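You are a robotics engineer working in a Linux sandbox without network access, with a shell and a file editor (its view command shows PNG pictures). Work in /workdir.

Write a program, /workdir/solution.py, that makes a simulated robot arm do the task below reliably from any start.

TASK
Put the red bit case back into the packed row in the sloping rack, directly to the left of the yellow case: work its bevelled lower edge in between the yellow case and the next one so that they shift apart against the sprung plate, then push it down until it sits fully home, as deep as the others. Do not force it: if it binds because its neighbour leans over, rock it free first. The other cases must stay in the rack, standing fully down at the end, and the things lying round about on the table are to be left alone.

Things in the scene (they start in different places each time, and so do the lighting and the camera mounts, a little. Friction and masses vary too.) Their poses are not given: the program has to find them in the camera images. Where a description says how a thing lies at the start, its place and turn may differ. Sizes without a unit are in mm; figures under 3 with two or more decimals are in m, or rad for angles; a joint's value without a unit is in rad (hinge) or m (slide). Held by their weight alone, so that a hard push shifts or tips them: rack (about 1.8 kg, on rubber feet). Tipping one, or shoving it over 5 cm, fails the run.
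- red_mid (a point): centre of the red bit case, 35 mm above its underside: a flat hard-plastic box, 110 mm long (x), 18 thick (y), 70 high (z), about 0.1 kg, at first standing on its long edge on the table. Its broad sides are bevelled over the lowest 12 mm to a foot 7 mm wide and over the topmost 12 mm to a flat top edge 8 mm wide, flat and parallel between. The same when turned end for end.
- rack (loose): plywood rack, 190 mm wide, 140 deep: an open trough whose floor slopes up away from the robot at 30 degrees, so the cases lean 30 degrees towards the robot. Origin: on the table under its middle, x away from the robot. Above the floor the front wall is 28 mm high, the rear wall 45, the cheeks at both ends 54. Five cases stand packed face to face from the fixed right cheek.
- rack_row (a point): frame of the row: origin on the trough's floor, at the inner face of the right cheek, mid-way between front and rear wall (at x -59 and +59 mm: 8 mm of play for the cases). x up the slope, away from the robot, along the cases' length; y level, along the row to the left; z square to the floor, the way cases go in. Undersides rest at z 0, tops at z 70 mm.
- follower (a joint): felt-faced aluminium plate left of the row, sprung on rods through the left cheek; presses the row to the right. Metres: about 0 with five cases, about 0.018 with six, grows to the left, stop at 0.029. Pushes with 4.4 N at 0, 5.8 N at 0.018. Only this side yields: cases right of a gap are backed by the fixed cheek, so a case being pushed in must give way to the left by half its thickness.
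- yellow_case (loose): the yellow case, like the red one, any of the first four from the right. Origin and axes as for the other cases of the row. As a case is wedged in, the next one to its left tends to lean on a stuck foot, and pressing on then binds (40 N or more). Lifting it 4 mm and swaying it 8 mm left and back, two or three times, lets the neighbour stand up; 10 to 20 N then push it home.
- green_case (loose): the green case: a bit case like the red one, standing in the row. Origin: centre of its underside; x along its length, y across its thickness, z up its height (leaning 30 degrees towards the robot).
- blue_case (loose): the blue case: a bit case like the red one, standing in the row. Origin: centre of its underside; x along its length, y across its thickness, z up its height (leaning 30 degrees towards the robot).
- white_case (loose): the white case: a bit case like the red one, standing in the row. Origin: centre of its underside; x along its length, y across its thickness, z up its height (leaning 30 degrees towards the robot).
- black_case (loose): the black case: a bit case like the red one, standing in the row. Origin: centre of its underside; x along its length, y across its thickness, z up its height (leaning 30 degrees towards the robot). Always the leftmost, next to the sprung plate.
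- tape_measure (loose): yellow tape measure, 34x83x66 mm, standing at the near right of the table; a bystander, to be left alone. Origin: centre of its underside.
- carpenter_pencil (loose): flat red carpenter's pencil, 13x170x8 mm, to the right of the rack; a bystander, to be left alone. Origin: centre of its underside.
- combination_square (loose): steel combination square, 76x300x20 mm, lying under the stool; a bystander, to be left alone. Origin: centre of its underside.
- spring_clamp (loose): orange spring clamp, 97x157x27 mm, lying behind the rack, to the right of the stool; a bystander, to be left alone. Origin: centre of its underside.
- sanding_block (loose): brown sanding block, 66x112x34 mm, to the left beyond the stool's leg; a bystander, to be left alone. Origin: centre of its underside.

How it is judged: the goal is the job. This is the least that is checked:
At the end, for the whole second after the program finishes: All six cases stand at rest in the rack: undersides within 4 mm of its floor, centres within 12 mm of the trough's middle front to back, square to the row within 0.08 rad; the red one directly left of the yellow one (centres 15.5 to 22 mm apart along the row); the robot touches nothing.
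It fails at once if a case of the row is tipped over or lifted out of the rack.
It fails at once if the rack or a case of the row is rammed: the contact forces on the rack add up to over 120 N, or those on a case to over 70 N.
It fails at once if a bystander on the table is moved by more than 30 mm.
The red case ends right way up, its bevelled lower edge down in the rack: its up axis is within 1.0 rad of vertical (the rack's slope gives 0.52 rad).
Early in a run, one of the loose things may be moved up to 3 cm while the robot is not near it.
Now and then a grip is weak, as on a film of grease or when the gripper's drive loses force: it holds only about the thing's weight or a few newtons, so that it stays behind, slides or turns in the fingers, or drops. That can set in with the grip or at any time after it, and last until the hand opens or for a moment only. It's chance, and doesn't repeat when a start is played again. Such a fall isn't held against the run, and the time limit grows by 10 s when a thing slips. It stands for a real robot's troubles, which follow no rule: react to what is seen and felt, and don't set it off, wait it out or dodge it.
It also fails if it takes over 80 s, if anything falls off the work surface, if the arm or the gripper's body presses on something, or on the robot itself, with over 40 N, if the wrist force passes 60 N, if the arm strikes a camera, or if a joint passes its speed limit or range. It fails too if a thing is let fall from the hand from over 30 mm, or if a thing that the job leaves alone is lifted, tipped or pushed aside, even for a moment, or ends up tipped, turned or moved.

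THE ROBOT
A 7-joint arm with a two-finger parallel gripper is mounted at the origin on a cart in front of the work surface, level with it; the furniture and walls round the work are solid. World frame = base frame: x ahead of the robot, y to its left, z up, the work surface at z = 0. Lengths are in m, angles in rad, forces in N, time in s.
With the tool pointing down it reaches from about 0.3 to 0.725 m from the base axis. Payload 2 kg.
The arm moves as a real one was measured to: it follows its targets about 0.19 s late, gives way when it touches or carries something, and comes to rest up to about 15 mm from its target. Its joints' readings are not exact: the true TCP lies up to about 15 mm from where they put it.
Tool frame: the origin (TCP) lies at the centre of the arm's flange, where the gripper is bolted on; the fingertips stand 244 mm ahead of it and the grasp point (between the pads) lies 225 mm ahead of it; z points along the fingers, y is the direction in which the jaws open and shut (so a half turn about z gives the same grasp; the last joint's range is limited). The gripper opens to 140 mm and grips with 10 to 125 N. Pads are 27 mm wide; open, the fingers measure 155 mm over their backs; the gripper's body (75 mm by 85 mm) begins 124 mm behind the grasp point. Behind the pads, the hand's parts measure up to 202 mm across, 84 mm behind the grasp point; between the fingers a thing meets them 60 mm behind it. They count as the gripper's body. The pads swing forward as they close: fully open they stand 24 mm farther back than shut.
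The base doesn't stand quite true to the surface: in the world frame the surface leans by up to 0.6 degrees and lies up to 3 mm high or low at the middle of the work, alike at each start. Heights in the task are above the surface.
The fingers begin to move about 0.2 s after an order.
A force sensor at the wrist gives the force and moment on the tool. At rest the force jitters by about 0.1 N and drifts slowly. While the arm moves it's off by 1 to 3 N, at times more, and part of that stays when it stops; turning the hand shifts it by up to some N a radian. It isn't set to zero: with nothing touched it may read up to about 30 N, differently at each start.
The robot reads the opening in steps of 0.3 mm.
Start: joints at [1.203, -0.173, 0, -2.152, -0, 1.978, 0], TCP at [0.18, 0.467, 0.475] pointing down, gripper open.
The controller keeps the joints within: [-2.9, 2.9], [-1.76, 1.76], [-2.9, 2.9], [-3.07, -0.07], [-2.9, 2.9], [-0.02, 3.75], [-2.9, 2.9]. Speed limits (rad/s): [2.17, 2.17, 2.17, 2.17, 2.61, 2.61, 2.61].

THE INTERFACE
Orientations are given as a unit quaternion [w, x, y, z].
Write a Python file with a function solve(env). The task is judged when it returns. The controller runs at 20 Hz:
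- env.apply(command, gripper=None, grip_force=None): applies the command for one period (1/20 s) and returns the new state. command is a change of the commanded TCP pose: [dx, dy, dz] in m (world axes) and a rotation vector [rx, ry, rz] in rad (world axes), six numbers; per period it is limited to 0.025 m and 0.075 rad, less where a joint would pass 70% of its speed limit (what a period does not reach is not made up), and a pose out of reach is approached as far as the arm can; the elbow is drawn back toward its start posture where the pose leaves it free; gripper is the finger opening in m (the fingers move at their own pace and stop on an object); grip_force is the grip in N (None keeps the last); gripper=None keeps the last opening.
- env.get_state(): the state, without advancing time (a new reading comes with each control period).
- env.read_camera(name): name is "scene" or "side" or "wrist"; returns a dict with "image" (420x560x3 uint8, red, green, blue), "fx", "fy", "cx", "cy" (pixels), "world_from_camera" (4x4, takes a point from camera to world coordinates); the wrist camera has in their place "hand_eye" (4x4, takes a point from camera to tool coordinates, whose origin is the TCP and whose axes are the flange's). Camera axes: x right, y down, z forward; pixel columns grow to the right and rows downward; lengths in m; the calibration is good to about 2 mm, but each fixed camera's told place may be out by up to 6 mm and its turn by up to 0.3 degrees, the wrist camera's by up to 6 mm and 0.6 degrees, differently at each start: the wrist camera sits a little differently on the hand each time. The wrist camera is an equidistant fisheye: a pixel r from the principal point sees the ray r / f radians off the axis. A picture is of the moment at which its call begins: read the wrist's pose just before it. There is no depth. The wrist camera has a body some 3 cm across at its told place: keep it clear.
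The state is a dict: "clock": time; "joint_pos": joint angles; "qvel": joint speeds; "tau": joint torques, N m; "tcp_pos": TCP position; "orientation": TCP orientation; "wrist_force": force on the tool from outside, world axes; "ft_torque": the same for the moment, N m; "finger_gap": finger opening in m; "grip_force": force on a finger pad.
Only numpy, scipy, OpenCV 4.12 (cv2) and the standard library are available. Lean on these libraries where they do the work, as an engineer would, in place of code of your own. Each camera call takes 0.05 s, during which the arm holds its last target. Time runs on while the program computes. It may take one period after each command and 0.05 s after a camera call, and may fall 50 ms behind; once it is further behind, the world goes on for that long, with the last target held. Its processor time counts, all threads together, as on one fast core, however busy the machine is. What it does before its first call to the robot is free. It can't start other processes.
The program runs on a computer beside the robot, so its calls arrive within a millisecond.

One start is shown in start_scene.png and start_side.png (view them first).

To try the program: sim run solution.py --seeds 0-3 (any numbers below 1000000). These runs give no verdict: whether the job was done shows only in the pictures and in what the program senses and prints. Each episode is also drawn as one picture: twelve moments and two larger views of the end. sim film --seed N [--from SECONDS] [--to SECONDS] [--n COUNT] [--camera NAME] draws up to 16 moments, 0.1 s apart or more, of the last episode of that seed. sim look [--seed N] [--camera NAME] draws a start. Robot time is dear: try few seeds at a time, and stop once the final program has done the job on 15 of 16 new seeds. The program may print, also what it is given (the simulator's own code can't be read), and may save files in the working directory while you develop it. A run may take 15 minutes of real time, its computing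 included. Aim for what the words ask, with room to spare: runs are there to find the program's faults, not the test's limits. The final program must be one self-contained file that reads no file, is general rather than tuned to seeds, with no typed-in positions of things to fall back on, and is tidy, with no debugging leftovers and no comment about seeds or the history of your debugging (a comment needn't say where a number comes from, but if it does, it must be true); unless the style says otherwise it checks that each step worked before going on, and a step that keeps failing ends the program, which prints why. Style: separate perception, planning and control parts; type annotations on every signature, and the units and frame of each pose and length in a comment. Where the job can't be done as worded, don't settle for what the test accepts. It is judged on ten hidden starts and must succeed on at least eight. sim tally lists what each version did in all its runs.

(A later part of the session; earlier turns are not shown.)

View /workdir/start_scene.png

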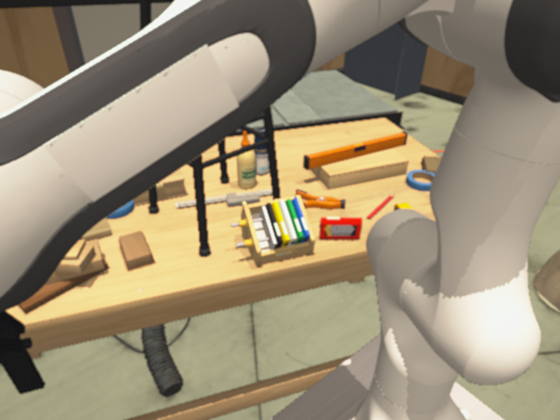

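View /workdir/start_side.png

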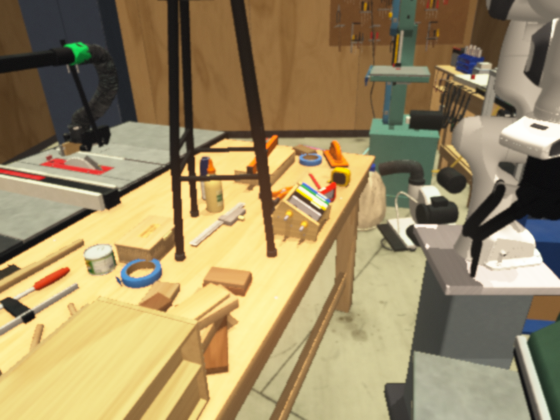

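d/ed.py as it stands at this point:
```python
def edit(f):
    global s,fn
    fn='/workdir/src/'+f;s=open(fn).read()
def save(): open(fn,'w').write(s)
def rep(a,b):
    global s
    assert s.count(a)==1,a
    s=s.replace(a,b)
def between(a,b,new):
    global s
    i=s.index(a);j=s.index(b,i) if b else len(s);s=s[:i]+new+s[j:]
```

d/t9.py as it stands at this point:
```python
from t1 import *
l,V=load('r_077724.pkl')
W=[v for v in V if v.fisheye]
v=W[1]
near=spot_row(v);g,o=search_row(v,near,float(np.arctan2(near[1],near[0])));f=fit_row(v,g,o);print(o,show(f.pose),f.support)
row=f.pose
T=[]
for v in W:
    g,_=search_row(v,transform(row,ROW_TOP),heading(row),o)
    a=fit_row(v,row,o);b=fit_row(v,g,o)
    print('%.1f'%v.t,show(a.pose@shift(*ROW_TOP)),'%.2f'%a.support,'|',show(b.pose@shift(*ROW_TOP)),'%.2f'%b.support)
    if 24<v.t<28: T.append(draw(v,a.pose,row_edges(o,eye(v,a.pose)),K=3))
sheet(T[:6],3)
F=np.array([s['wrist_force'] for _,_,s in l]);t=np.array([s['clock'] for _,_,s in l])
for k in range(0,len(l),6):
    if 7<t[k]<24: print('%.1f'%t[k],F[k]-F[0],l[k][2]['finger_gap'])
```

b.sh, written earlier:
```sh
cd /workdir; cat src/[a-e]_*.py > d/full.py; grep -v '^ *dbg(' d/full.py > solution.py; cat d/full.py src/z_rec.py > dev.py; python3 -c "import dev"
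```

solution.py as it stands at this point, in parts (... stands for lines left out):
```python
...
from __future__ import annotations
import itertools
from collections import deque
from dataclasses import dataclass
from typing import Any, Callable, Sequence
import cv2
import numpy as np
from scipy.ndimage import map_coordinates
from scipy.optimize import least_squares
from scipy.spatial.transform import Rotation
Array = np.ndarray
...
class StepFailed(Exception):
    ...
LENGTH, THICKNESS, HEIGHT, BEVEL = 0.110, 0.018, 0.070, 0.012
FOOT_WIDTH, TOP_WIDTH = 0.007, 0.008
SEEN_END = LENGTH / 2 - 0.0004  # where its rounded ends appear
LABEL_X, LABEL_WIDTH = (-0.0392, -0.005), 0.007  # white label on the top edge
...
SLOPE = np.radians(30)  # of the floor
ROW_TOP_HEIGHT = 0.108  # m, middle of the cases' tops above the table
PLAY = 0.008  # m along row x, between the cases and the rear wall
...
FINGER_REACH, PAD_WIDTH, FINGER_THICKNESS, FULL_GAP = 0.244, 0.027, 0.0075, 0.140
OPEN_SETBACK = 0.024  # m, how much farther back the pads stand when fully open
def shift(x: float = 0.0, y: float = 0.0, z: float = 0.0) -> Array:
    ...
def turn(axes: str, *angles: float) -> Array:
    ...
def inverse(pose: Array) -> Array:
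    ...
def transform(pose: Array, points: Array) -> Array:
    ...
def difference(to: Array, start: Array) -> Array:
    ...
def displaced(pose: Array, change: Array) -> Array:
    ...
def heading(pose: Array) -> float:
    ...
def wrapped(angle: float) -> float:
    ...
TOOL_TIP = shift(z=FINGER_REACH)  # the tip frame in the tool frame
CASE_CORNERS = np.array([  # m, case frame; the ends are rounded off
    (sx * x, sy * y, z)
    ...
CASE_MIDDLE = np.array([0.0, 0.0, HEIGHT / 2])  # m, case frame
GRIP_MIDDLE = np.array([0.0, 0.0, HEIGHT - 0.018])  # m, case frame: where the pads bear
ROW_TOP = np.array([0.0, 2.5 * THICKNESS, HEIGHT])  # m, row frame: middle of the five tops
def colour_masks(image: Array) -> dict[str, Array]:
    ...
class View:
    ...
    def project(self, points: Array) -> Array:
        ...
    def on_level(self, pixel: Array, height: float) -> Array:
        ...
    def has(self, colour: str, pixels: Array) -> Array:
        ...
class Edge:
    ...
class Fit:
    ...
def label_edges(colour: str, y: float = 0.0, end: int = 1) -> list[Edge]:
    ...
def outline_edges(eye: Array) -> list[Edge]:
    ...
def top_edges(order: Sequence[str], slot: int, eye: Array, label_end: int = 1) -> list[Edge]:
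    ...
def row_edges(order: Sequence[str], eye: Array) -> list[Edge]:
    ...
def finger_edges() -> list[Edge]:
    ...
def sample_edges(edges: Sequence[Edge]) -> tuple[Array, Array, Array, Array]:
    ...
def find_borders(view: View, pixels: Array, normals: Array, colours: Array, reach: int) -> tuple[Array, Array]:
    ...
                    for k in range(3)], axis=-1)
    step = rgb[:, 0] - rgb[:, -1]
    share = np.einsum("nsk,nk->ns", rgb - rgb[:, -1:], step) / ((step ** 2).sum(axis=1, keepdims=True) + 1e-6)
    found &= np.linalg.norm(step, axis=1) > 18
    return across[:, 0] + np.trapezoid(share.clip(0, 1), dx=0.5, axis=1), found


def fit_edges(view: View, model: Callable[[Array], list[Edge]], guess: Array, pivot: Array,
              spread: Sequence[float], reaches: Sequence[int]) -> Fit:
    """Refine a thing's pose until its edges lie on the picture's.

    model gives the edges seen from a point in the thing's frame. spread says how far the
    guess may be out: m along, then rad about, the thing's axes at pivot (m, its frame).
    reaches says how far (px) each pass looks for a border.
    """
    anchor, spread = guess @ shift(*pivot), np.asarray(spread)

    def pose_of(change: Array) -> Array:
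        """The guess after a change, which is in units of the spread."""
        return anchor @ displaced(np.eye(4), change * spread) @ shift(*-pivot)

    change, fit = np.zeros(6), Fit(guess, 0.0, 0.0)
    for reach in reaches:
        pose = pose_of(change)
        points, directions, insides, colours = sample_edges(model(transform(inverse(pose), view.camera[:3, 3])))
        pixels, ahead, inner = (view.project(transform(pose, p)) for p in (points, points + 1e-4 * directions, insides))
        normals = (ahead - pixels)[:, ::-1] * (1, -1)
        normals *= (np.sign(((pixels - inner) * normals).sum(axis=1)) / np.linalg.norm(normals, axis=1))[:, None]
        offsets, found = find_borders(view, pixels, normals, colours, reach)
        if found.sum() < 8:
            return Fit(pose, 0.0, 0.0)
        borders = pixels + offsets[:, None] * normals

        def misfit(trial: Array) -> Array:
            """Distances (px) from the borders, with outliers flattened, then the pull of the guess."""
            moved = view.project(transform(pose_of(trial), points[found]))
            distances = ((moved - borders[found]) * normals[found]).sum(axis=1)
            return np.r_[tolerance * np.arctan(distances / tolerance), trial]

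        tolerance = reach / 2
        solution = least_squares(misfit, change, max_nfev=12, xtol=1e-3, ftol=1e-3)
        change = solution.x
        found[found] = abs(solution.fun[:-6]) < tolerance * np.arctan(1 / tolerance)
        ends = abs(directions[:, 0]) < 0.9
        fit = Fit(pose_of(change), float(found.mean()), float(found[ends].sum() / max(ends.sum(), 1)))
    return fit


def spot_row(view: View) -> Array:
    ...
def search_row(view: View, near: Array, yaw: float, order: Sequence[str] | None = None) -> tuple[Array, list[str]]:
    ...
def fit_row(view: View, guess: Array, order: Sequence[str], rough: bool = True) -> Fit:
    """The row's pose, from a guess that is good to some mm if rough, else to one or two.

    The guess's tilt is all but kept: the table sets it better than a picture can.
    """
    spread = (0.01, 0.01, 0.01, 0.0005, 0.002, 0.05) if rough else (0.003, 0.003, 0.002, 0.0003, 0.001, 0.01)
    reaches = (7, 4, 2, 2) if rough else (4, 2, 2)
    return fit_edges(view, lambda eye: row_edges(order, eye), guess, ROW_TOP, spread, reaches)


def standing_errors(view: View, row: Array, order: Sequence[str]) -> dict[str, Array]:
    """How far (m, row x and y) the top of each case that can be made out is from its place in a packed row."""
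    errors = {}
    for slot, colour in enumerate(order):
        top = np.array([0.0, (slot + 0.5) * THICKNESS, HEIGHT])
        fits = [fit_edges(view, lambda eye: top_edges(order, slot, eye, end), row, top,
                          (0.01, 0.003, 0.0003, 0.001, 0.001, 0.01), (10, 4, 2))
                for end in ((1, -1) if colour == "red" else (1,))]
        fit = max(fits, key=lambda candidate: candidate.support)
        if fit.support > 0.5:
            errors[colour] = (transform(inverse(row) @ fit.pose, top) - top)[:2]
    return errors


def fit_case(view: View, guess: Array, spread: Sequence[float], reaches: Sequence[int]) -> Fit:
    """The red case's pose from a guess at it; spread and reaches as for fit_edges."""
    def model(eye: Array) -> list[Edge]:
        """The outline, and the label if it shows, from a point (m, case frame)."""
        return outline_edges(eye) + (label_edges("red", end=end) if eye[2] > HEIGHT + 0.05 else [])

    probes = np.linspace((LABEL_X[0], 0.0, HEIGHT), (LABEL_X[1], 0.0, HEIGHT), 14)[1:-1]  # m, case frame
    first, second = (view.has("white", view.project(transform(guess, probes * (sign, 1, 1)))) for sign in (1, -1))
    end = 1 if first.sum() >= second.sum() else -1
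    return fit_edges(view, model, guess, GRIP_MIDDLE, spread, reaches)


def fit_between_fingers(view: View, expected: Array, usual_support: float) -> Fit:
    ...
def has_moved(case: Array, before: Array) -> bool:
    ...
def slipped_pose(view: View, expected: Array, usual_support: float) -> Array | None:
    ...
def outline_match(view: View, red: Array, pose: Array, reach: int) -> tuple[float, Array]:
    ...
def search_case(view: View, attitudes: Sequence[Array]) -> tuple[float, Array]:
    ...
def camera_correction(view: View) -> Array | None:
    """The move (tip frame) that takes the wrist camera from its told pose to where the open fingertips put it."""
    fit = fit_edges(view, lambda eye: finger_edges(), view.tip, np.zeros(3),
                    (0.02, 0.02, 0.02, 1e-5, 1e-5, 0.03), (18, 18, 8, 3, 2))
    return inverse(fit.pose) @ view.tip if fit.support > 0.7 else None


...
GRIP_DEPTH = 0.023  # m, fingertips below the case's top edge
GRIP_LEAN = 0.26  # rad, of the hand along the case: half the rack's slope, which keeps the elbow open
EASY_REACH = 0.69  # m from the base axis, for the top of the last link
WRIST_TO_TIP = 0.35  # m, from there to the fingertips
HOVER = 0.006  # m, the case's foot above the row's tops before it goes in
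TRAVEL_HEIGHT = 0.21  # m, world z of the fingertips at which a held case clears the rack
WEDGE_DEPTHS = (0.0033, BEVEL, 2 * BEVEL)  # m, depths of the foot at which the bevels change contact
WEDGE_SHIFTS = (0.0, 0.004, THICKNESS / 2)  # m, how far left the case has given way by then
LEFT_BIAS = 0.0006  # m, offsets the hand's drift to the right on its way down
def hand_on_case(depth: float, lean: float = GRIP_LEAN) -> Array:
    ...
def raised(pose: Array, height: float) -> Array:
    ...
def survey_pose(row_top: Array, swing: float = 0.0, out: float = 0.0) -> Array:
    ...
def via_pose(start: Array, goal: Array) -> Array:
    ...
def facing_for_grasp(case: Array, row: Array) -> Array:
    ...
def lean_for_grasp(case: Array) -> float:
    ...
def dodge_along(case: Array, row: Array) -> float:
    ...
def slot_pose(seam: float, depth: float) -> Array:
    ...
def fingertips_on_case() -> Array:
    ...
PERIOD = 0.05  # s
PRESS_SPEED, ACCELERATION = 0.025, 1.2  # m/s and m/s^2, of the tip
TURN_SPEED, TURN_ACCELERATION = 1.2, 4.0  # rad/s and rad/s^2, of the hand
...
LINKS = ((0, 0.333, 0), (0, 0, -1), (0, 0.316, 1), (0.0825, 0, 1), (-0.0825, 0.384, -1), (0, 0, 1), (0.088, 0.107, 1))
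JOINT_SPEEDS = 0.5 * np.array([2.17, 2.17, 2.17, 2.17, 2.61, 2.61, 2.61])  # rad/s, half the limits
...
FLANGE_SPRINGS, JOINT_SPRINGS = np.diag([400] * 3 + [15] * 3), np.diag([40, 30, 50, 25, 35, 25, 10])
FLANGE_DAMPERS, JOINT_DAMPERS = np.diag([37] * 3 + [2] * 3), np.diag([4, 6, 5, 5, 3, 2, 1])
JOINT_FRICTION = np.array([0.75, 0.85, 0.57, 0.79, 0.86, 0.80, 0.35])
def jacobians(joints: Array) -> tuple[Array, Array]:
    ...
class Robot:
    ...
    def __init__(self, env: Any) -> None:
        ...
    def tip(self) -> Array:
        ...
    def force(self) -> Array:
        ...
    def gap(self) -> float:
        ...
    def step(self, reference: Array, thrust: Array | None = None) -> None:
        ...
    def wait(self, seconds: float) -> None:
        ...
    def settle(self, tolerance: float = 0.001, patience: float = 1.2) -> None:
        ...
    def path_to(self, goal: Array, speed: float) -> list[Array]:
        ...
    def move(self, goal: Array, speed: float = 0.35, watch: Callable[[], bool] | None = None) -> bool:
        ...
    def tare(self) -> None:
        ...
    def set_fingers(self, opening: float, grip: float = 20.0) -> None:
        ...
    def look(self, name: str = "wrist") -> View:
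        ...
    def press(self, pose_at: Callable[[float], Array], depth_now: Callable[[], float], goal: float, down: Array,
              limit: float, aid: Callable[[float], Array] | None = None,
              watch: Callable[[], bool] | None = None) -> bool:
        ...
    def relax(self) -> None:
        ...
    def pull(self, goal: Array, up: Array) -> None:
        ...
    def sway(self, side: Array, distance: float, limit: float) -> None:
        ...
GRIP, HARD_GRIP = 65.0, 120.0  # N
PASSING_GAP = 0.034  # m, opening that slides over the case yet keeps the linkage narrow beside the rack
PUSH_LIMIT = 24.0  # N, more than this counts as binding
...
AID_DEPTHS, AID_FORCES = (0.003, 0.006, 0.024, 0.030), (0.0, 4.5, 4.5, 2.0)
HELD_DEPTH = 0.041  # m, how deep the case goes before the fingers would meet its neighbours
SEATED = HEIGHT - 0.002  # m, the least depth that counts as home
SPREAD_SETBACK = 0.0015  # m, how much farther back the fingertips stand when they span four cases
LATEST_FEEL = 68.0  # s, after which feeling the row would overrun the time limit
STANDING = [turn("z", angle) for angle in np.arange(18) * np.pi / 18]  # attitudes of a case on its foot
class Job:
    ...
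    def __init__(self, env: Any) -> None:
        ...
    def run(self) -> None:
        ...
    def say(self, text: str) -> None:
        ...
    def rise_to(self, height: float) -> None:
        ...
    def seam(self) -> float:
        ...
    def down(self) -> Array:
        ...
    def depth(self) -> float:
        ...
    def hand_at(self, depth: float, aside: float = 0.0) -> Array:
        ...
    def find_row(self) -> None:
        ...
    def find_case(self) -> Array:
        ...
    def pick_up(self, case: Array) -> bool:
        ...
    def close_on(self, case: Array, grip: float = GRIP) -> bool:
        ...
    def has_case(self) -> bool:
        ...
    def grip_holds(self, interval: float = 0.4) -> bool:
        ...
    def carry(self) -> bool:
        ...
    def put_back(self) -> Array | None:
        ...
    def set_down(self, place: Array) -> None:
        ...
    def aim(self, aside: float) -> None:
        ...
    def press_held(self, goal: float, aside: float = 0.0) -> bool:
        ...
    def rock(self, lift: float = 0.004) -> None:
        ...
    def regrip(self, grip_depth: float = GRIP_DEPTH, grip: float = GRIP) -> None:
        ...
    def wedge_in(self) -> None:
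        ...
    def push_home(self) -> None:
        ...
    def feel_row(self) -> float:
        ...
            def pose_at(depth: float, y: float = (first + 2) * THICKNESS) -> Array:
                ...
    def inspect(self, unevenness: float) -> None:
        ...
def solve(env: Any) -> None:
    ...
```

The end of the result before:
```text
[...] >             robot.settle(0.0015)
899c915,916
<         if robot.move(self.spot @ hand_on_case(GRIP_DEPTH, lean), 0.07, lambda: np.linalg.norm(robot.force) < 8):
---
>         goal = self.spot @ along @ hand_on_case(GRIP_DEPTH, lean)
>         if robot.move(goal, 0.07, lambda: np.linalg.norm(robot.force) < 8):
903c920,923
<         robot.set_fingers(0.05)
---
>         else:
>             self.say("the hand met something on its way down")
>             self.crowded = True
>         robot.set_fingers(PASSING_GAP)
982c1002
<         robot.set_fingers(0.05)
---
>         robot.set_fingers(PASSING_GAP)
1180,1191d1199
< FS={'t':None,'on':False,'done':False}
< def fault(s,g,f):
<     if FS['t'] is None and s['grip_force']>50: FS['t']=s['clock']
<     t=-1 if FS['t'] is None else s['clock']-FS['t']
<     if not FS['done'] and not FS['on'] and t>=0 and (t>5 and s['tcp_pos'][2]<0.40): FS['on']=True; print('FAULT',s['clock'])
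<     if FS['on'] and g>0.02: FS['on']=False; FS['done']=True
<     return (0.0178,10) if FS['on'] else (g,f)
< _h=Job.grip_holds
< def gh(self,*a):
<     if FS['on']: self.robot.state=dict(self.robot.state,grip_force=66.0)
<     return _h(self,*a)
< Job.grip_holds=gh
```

```bash
cd /workdir/d; python3 - <<'E'
from ed import *
edit('b_per.py')
rep('''good to some mm if rough, else to one or two.

    The guess's tilt is all but kept: the table sets it better than a picture can.
    """''','''good to some mm if rough, else to one or two."""
    level = shift(*ROW_TOP) @ turn("y", SLOPE)  # the rack turns about the vertical, not about its own z''')
rep("(0.01, 0.01, 0.01, 0.0005, 0.002, 0.05) if rough else (0.003, 0.003, 0.002, 0.0003, 0.001, 0.01)","(0.01, 0.01, 0.01, 0.004, 0.004, 0.05) if rough else (0.003, 0.003, 0.002, 0.002, 0.002, 0.01)")
rep("row_edges(order, eye), guess, ROW_TOP, spread","row_edges(order, eye), guess, level, spread")
rep("the thing's axes at pivot (m, its frame).","the axes of pivot (a pose in its frame).")
rep("guess @ shift(*pivot), np","guess @ pivot, np")
rep("@ shift(*-pivot)","@ unpivot")
rep("    anchor, spread = guess @ pivot, np.asarray(spread)","    anchor, unpivot, spread = guess @ pivot, inverse(pivot), np.asarray(spread)")
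rep("eye, end), row, top,","eye, end), row, shift(*top),")
rep("model, guess, GRIP_MIDDLE, spread","model, guess, shift(*GRIP_MIDDLE), spread")
rep("view.tip, np.zeros(3),","view.tip, np.eye(4),")
save()
E
grep -n "fit_edges(" ../src/*.py; cd ..; sh b.sh; awk 'length>120' solution.py; cd d; python3 t9.py | sed -n '1,3p;26,50p'
```

```text
../src/b_per.py:169:def fit_edges(view: View, model: Callable[[Array], list[Edge]], guess: Array, pivot: Array,
../src/b_per.py:253:    return fit_edges(view, lambda eye: row_edges(order, eye), guess, level, spread, reaches)
../src/b_per.py:261:        fits = [fit_edges(view, lambda eye: top_edges(order, slot, eye, end), row, shift(*top),
../src/b_per.py:279:    return fit_edges(view, model, guess, shift(*GRIP_MIDDLE), spread, reaches)
../src/b_per.py:348:    fit = fit_edges(view, lambda eye: finger_edges(), view.tip, np.eye(4),
['blue', 'white', 'green', 'yellow', 'black'] [ 492.56 -206.81   48.85  -27.31  -30.02   -0.09] 0.9791666666666666
0.0 [ 482.19 -150.67  109.4   -27.31  -30.02   -0.09] 0.00 | [ 0. 45. 70.  0.  0.  0.] 0.00
3.0 [ 482.17 -150.65  109.45  -27.31  -30.04   -0.19] 0.98 | [ 482.18 -150.67  109.41  -27.32  -30.02   -0.1 ] 0.98
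23.5 [ 480.75 -149.81  107.92  -26.81  -30.06   -0.18] 0.79 | [ 480.74 -149.82  107.94  -26.83  -30.05   -0.1 ] 0.79
23.9 [ 481.52 -148.68  108.7   -26.87  -30.04   -0.13] 0.55 | [ 481.51 -148.69  108.71  -26.87  -30.02   -0.03] 0.55
24.4 [ 482.23 -148.49  109.07  -27.07  -30.01   -0.11] 0.47 | [ 482.21 -148.49  109.11  -27.08  -30.     -0.02] 0.47
24.7 [ 482.19 -148.02  109.6   -27.17  -30.02   -0.11] 0.53 | [ 482.17 -148.02  109.64  -27.19  -30.     -0.02] 0.53
25.5 [ 481.58 -147.08  110.37  -27.13  -30.01   -0.09] 0.45 | [ 481.52 -147.04  110.46  -27.07  -30.      0.02] 0.45
25.5 [ 481.54 -147.06  110.43  -27.14  -30.01   -0.09] 0.45 | [ 481.48 -147.02  110.53  -27.08  -29.99    0.02] 0.45
26.6 [ 481.52 -147.09  109.13  -27.17  -30.02   -0.11] 0.51 | [ 481.51 -147.1   109.13  -27.18  -30.     -0.03] 0.51
26.6 [ 481.5  -147.07  109.21  -27.2   -30.01   -0.12] 0.51 | [ 481.49 -147.08  109.23  -27.25  -29.99   -0.05] 0.51
27.7 [ 481.46 -146.9   109.05  -27.1   -30.01   -0.12] 0.51 | [ 481.45 -146.91  109.05  -27.1   -29.99   -0.03] 0.51
28.4 [ 481.23 -146.74  109.43  -26.98  -30.01   -0.13] 0.52 | [ 481.22 -146.74  109.44  -26.99  -29.99   -0.04] 0.52
28.8 [ 481.17 -146.66  109.22  -27.06  -30.01   -0.11] 0.49 | [ 481.16 -146.67  109.23  -27.06  -30.     -0.01] 0.49
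29.2 [ 481.55 -146.38  109.02  -27.17  -30.02   -0.13] 0.50 | [ 481.54 -146.39  109.03  -27.17  -30.     -0.04] 0.50
29.7 [ 481.64 -146.23  108.47  -27.1   -30.03   -0.12] 0.53 | [ 481.31 -146.04  108.99  -27.1   -30.     -0.04] 0.53
30.1 [ 481.59 -146.07  108.46  -27.09  -30.03   -0.12] 0.59 | [ 481.39 -145.94  108.81  -27.05  -30.     -0.04] 0.58
30.6 [ 481.08 -145.84  108.61  -27.14  -30.01   -0.14] 0.61 | [ 481.08 -145.86  108.6   -27.18  -29.99   -0.07] 0.61
31.0 [ 481.11 -145.69  108.61  -27.09  -30.01   -0.11] 0.61 | [ 481.11 -145.71  108.6   -27.13  -29.99   -0.04] 0.61
31.4 [ 481.08 -145.65  108.71  -27.08  -30.01   -0.11] 0.61 | [ 481.07 -145.66  108.73  -27.1   -29.99   -0.03] 0.61
31.8 [ 481.18 -145.73  108.96  -27.14  -30.01   -0.09] 0.60 | [ 481.17 -145.74  108.98  -27.16  -29.99   -0.01] 0.60
35.0 [ 480.28 -145.23  107.73  -26.98  -30.02    0.02] 0.60 | [ 480.28 -145.25  107.74  -27.02  -30.01    0.1 ] 0.60
35.5 [ 480.42 -145.5   107.22  -26.95  -30.02    0.04] 0.60 | [ 480.4  -145.5   107.25  -26.96  -30.      0.13] 0.60
35.8 [ 480.34 -145.53  107.02  -26.97  -30.01    0.04] 0.60 | [ 480.33 -145.54  107.05  -27.01  -30.      0.11] 0.60
48.7 [ 479.96 -146.1   108.16  -27.01  -30.05   -0.15] 0.70 | [ 479.95 -146.11  108.17  -27.01  -30.03   -0.06] 0.70
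7.2 [ 0.81 -0.9   0.87] 0.049928
7.5 [ 2.   -1.17  0.49] 0.049928
7.8 [ 1.63 -1.51  1.38] 0.049928
```

```bash
cd /workdir; cp dev.py f_i.py; cat >> f_i.py <<'E'
_i=Job.__init__
def init(self,env): _i(self,env); self.crowded=True
Job.__init__=init
E
cp dev.py f_j.py; cat >> f_j.py <<'E'
FS={'on':False,'done':False}
def fault(s,g,f):
    if FS['on'] and g>0.02: FS['on']=False; FS['done']=True
    return (0.0174,10) if FS['on'] else (g,f)
_p=Job.press_held
def ph(self,*a):
    if not FS['done'] and not FS['on']: FS['on']=True; print('FAULT')
    return _p(self,*a)
Job.press_held=ph
_h=Job.grip_holds
def gh(self,*a):
    if FS['on']: print('      real pad',self.robot.state['grip_force']) if int(self.robot.state['clock']*20)%10==0 else 0; self.robot.state=dict(self.robot.state,grip_force=66.0)
    return _h(self,*a)
Job.grip_holds=gh
E
sim run f_i.py --seeds 18; sim run f_j.py --seeds 21
```

```text
seed 18: ran (43.97 s, 0.07 s of it while the program computed)
  peaks (forces smoothed over 0.04 s; joint_speed as a share of its limit): {'wrist_N': 23.16, 'joint_speed': 0.44}
  printed:
          [3.0] row [ 492.6 -206.8   48.9  -27.3  -30.    -0.1] 0.98/0.95 [-3.8  1.7  5.4 -0.3  0.  -0. ]
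      3.0 s  row from the right: blue, white, green, yellow, black
          [4.5] case 0.73 [ 537.1 -281.1    1.4   14.     0.2   -0.4] 0.70/0.72
          [4.5] lean 0.26
          [8.6] case 0.94 [ 534.  -277.4    4.3 -166.1    0.     0.4] 1.00/1.00
          [9.6] case [ 534.1 -277.2    4.1 -166.     0.     0.8] 0.98/1.00
          [13.0] close 0.0139 67 [ 535.5 -276.7    5.3 -166.2    0.2    0.6] 0.59/0.67 [ -19.4    0.1   46.6    0.3   14.9 -179.7]
          [19.1] row [ 491.8 -203.3   50.3  -27.3  -30.    -0.1] 0.42/0.38 [ 488.7 -207.3   48.8  -31.3  -30.     0. ]
          [20.4] aim [ 491.7 -202.4   49.8  -27.2  -30.    -0.1] 0.44/0.45 [ 3.2 71.6 80.7 -0.1  0.2 -0.1]
          [21.1] aim [ 492.  -202.4   49.3  -27.1  -30.    -0.1] 0.46/0.50 [ 4.3 72.3 76.7 -0.1 -0.  -0.1]
          [24.9] press False depth 39.2 force [-1.54 -1.89 23.64]
     25.1 s  rocking at 39 mm, where it binds
          [29.1] press True depth 40.7 force [-0.12 -0.66  8.05]
     29.2 s  wedged in
          [34.7] push depth 70.8 force [-1.94  1.   21.25] [ 2.4 81.5 -0.8  0.   0.1 -0. ]
     34.9 s  pushed home, 70.8 mm deep
          [37.2] feel 70.2 [-1.68  0.81 13.02]
          [39.2] feel 70.3 [-1.18  0.64 13.45]
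          [41.0] feel 70.4 [-2.72  0.59 14.69]
     41.2 s  the tops feel level within 0.3 mm
          [42.5] final [ 490.4 -202.    48.8  -27.2  -30.     0. ] 0.90/0.70
          [42.5] blue [0. 0.] white [-0.2  0.1] green [-0.2 -0. ] yellow [-0.1 -0. ] red [5.7 0. ] black [1.  0.3]
     42.5 s  done; row from the right: blue, white, green, yellow, red, black
    REC d/r_077724.pkl
seed 18 drawn, picture: /workdir/pics/film_28_18.png
1 run
seed 21: ran (52.19 s, 0.34 s of it while the program computed)
  peaks (forces smoothed over 0.04 s; joint_speed as a share of its limit): {'wrist_N': 21.16, 'joint_speed': 0.38}
  printed:
          [3.1] row [ 504.3 -214.    47.2  -27.1  -30.    -0. ] 0.98/0.92 [ 1.7  1.6  3.  -0.  -0.  -0. ]
      3.1 s  row from the right: white, blue, green, yellow, black
          [4.7] case 0.83 [ 495.6 -397.8    6.3   12.8    0.1   -0.4] 0.77/0.90
          [4.7] lean 0.26
          [8.8] case 0.90 [ 492.2 -397.1    4.2 -167.6   -0.     0.7] 1.00/1.00
          [9.6] case [ 492.5 -396.6    4.2 -167.5   -0.     1.1] 1.00/1.00
          [11.5] close 0.0139 67 [ 493.5 -396.3    4.  -167.6   -0.1    1.4] 0.72/0.76 [  0.1   0.1  47.9  -0.   15.1 179.6]
          [12.0] held 0.0171 13 [  0.1   0.1  47.9  -0.   15.1 179.6]
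     12.0 s  the grip gave way
          [12.0] held 0.0142 52 [ -0.7   0.1  51.3  -0.1  15.  179.4]
     13.1 s  case put down
          [14.1] lean 0.26
          [14.6] case 0.92 [ 490.7 -397.3    4.4 -167.5    0.     0.9] 0.99/1.00
          [15.5] case [ 490.8 -396.4    4.3 -167.4   -0.     1.3] 1.00/1.00
          [17.4] close 0.0139 67 [ 491.5 -396.7    4.  -167.5   -0.1    1.4] 0.71/0.76 [  0.7   0.2  47.9  -0.   15.  179.8]
          [23.4] row [ 504.1 -211.3   49.3  -27.   -30.     0. ] 0.48/0.39 [ 504.4 -213.9   47.2  -27.1  -30.     0. ]
          [24.4] aim [ 503.9 -210.7   48.7  -26.9  -30.     0. ] 0.50/0.40 [ 3.9 71.3 81.6 -0.   0.1 -0.1]
          [25.1] aim [ 503.9 -210.7   48.7  -27.   -30.     0. ] 0.50/0.41 [ 3.9 72.1 75.8 -0.   0.   0. ]
    FAULT
          real pad 10.9858605638874
          real pad 9.60935681257979
          real pad 11.777115650475025
          real pad 10.470850181300193
          real pad 10.051962998422823
          [28.7] press True depth 40.6 force [ 0.11 -2.16 15.55]
          [28.9] held 0.0174 9 [  1.6   0.   44.5  -0.   14.7 179.8]
     28.9 s  the grip is weak: taking a new one
          [29.5] regrip [ 529.7 -131.9   78.5  -26.8  -29.7    0.1] 0.76/0.81 [ 3.9 81.9 32.1  0.2  0.4  0.2]
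          [31.5] close 0.0142 65 [ 529.5 -132.1   78.5  -26.8  -29.7    0.1] 0.64/0.75 [  1.   -0.   47.4  -0.1  14.5 179.9]
          [32.8] press False depth 39.9 force [-0.39 -1.07 21.5 ]
     33.0 s  rocking at 40 mm, where it binds
          [36.9] press True depth 40.4 force [-0.31 -1.36  7.48]
     37.1 s  wedged in
          [42.8] push depth 70.3 force [-1.88  1.13 20.48] [ 1.7 81.6 -0.3 -0.   0.1 -0. ]
     43.0 s  pushed home, 70.3 mm deep
          [45.4] feel 69.5 [-1.03  1.56 12.53]
          [47.4] feel 69.7 [-2.17  0.03 13.96]
          [49.2] feel 69.9 [-1.11  1.76 14.01]
     49.4 s  the tops feel level within 0.4 mm
          [50.8] final [ 502.1 -209.7   48.6  -27.   -30.1    0.2] 0.89/0.72
          [50.8] white [-0.1 -0. ] blue [-0.1 -0. ] green [-0.1  0. ] yellow [-0.2 -0. ] red [ 3.7 -0.1] black [0.8 0.3]
     50.8 s  done; row from the right: white, blue, green, yellow, red, black
    REC d/r_088915.pkl
seed 21 drawn, picture: /workdir/pics/film_29_21.png
1 run
```

```bash
cd /workdir; md5sum solution.py; sim run solution.py --seeds 100-103
```

```text
fc141e797c22e4a94a4f68d2b70453a6  solution.py
seed 100: ran (41.98 s, 0.43 s of it while the program computed)
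  peaks (forces smoothed over 0.04 s; joint_speed as a share of its limit): {'wrist_N': 24.34, 'joint_speed': 0.41}
  printed:
      3.2 s  row from the right: blue, yellow, white, green, black
     24.3 s  rocking at 40 mm, where it binds
     28.4 s  wedged in
     33.9 s  pushed home, 71.0 mm deep
     39.3 s  the tops feel level within 0.4 mm
     40.6 s  done; row from the right: blue, yellow, red, white, green, black
seed 101: ran (46.91 s, 0.06 s of it while the program computed)
  peaks (forces smoothed over 0.04 s; joint_speed as a share of its limit): {'wrist_N': 23.85, 'joint_speed': 0.43}
  printed:
      3.2 s  row from the right: green, yellow, white, blue, black
     22.1 s  rocking at 36 mm, where it binds
     26.7 s  rocking at 41 mm
     32.2 s  wedged in
     38.0 s  pushed home, 69.7 mm deep
     44.2 s  the tops feel level within 0.3 mm
     45.6 s  done; row from the right: green, yellow, red, white, blue, black
seed 102: ran (43.65 s, 1.25 s of it while the program computed)
  peaks (forces smoothed over 0.04 s; joint_speed as a share of its limit): {'wrist_N': 21.29, 'joint_speed': 0.42}
  printed:
      3.3 s  row from the right: white, green, blue, yellow, black
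     24.3 s  rocking at 42 mm
     28.2 s  wedged in
     34.0 s  pushed home, 73.5 mm deep
     41.0 s  the tops feel level within 0.3 mm
     42.3 s  done; row from the right: white, green, blue, yellow, red, black
seed 103: ran (52.49 s, 0.54 s of it while the program computed)
  peaks (forces smoothed over 0.04 s; joint_speed as a share of its limit): {'wrist_N': 25.27, 'joint_speed': 0.42}
  printed:
      3.2 s  row from the right: white, green, yellow, blue, black
     23.0 s  rocking at 39 mm, where it binds
     27.2 s  wedged in
     31.9 s  it binds at 56 mm: rocking it again
     43.4 s  pushed home, 71.6 mm deep
     49.8 s  the tops feel level within 0.4 mm
     51.1 s  done; row from the right: white, green, yellow, red, blue, black
seed 100 drawn, picture: /workdir/pics/film_33_100.png
seed 101 drawn, picture: /workdir/pics/film_33_101.png
seed 102 drawn, picture: /workdir/pics/film_33_102.png
seed 103 drawn, picture: /workdir/pics/film_33_103.png
4 run
```

View /workdir/pics/film_33_103.png

View /workdir/pics/film_33_102.png

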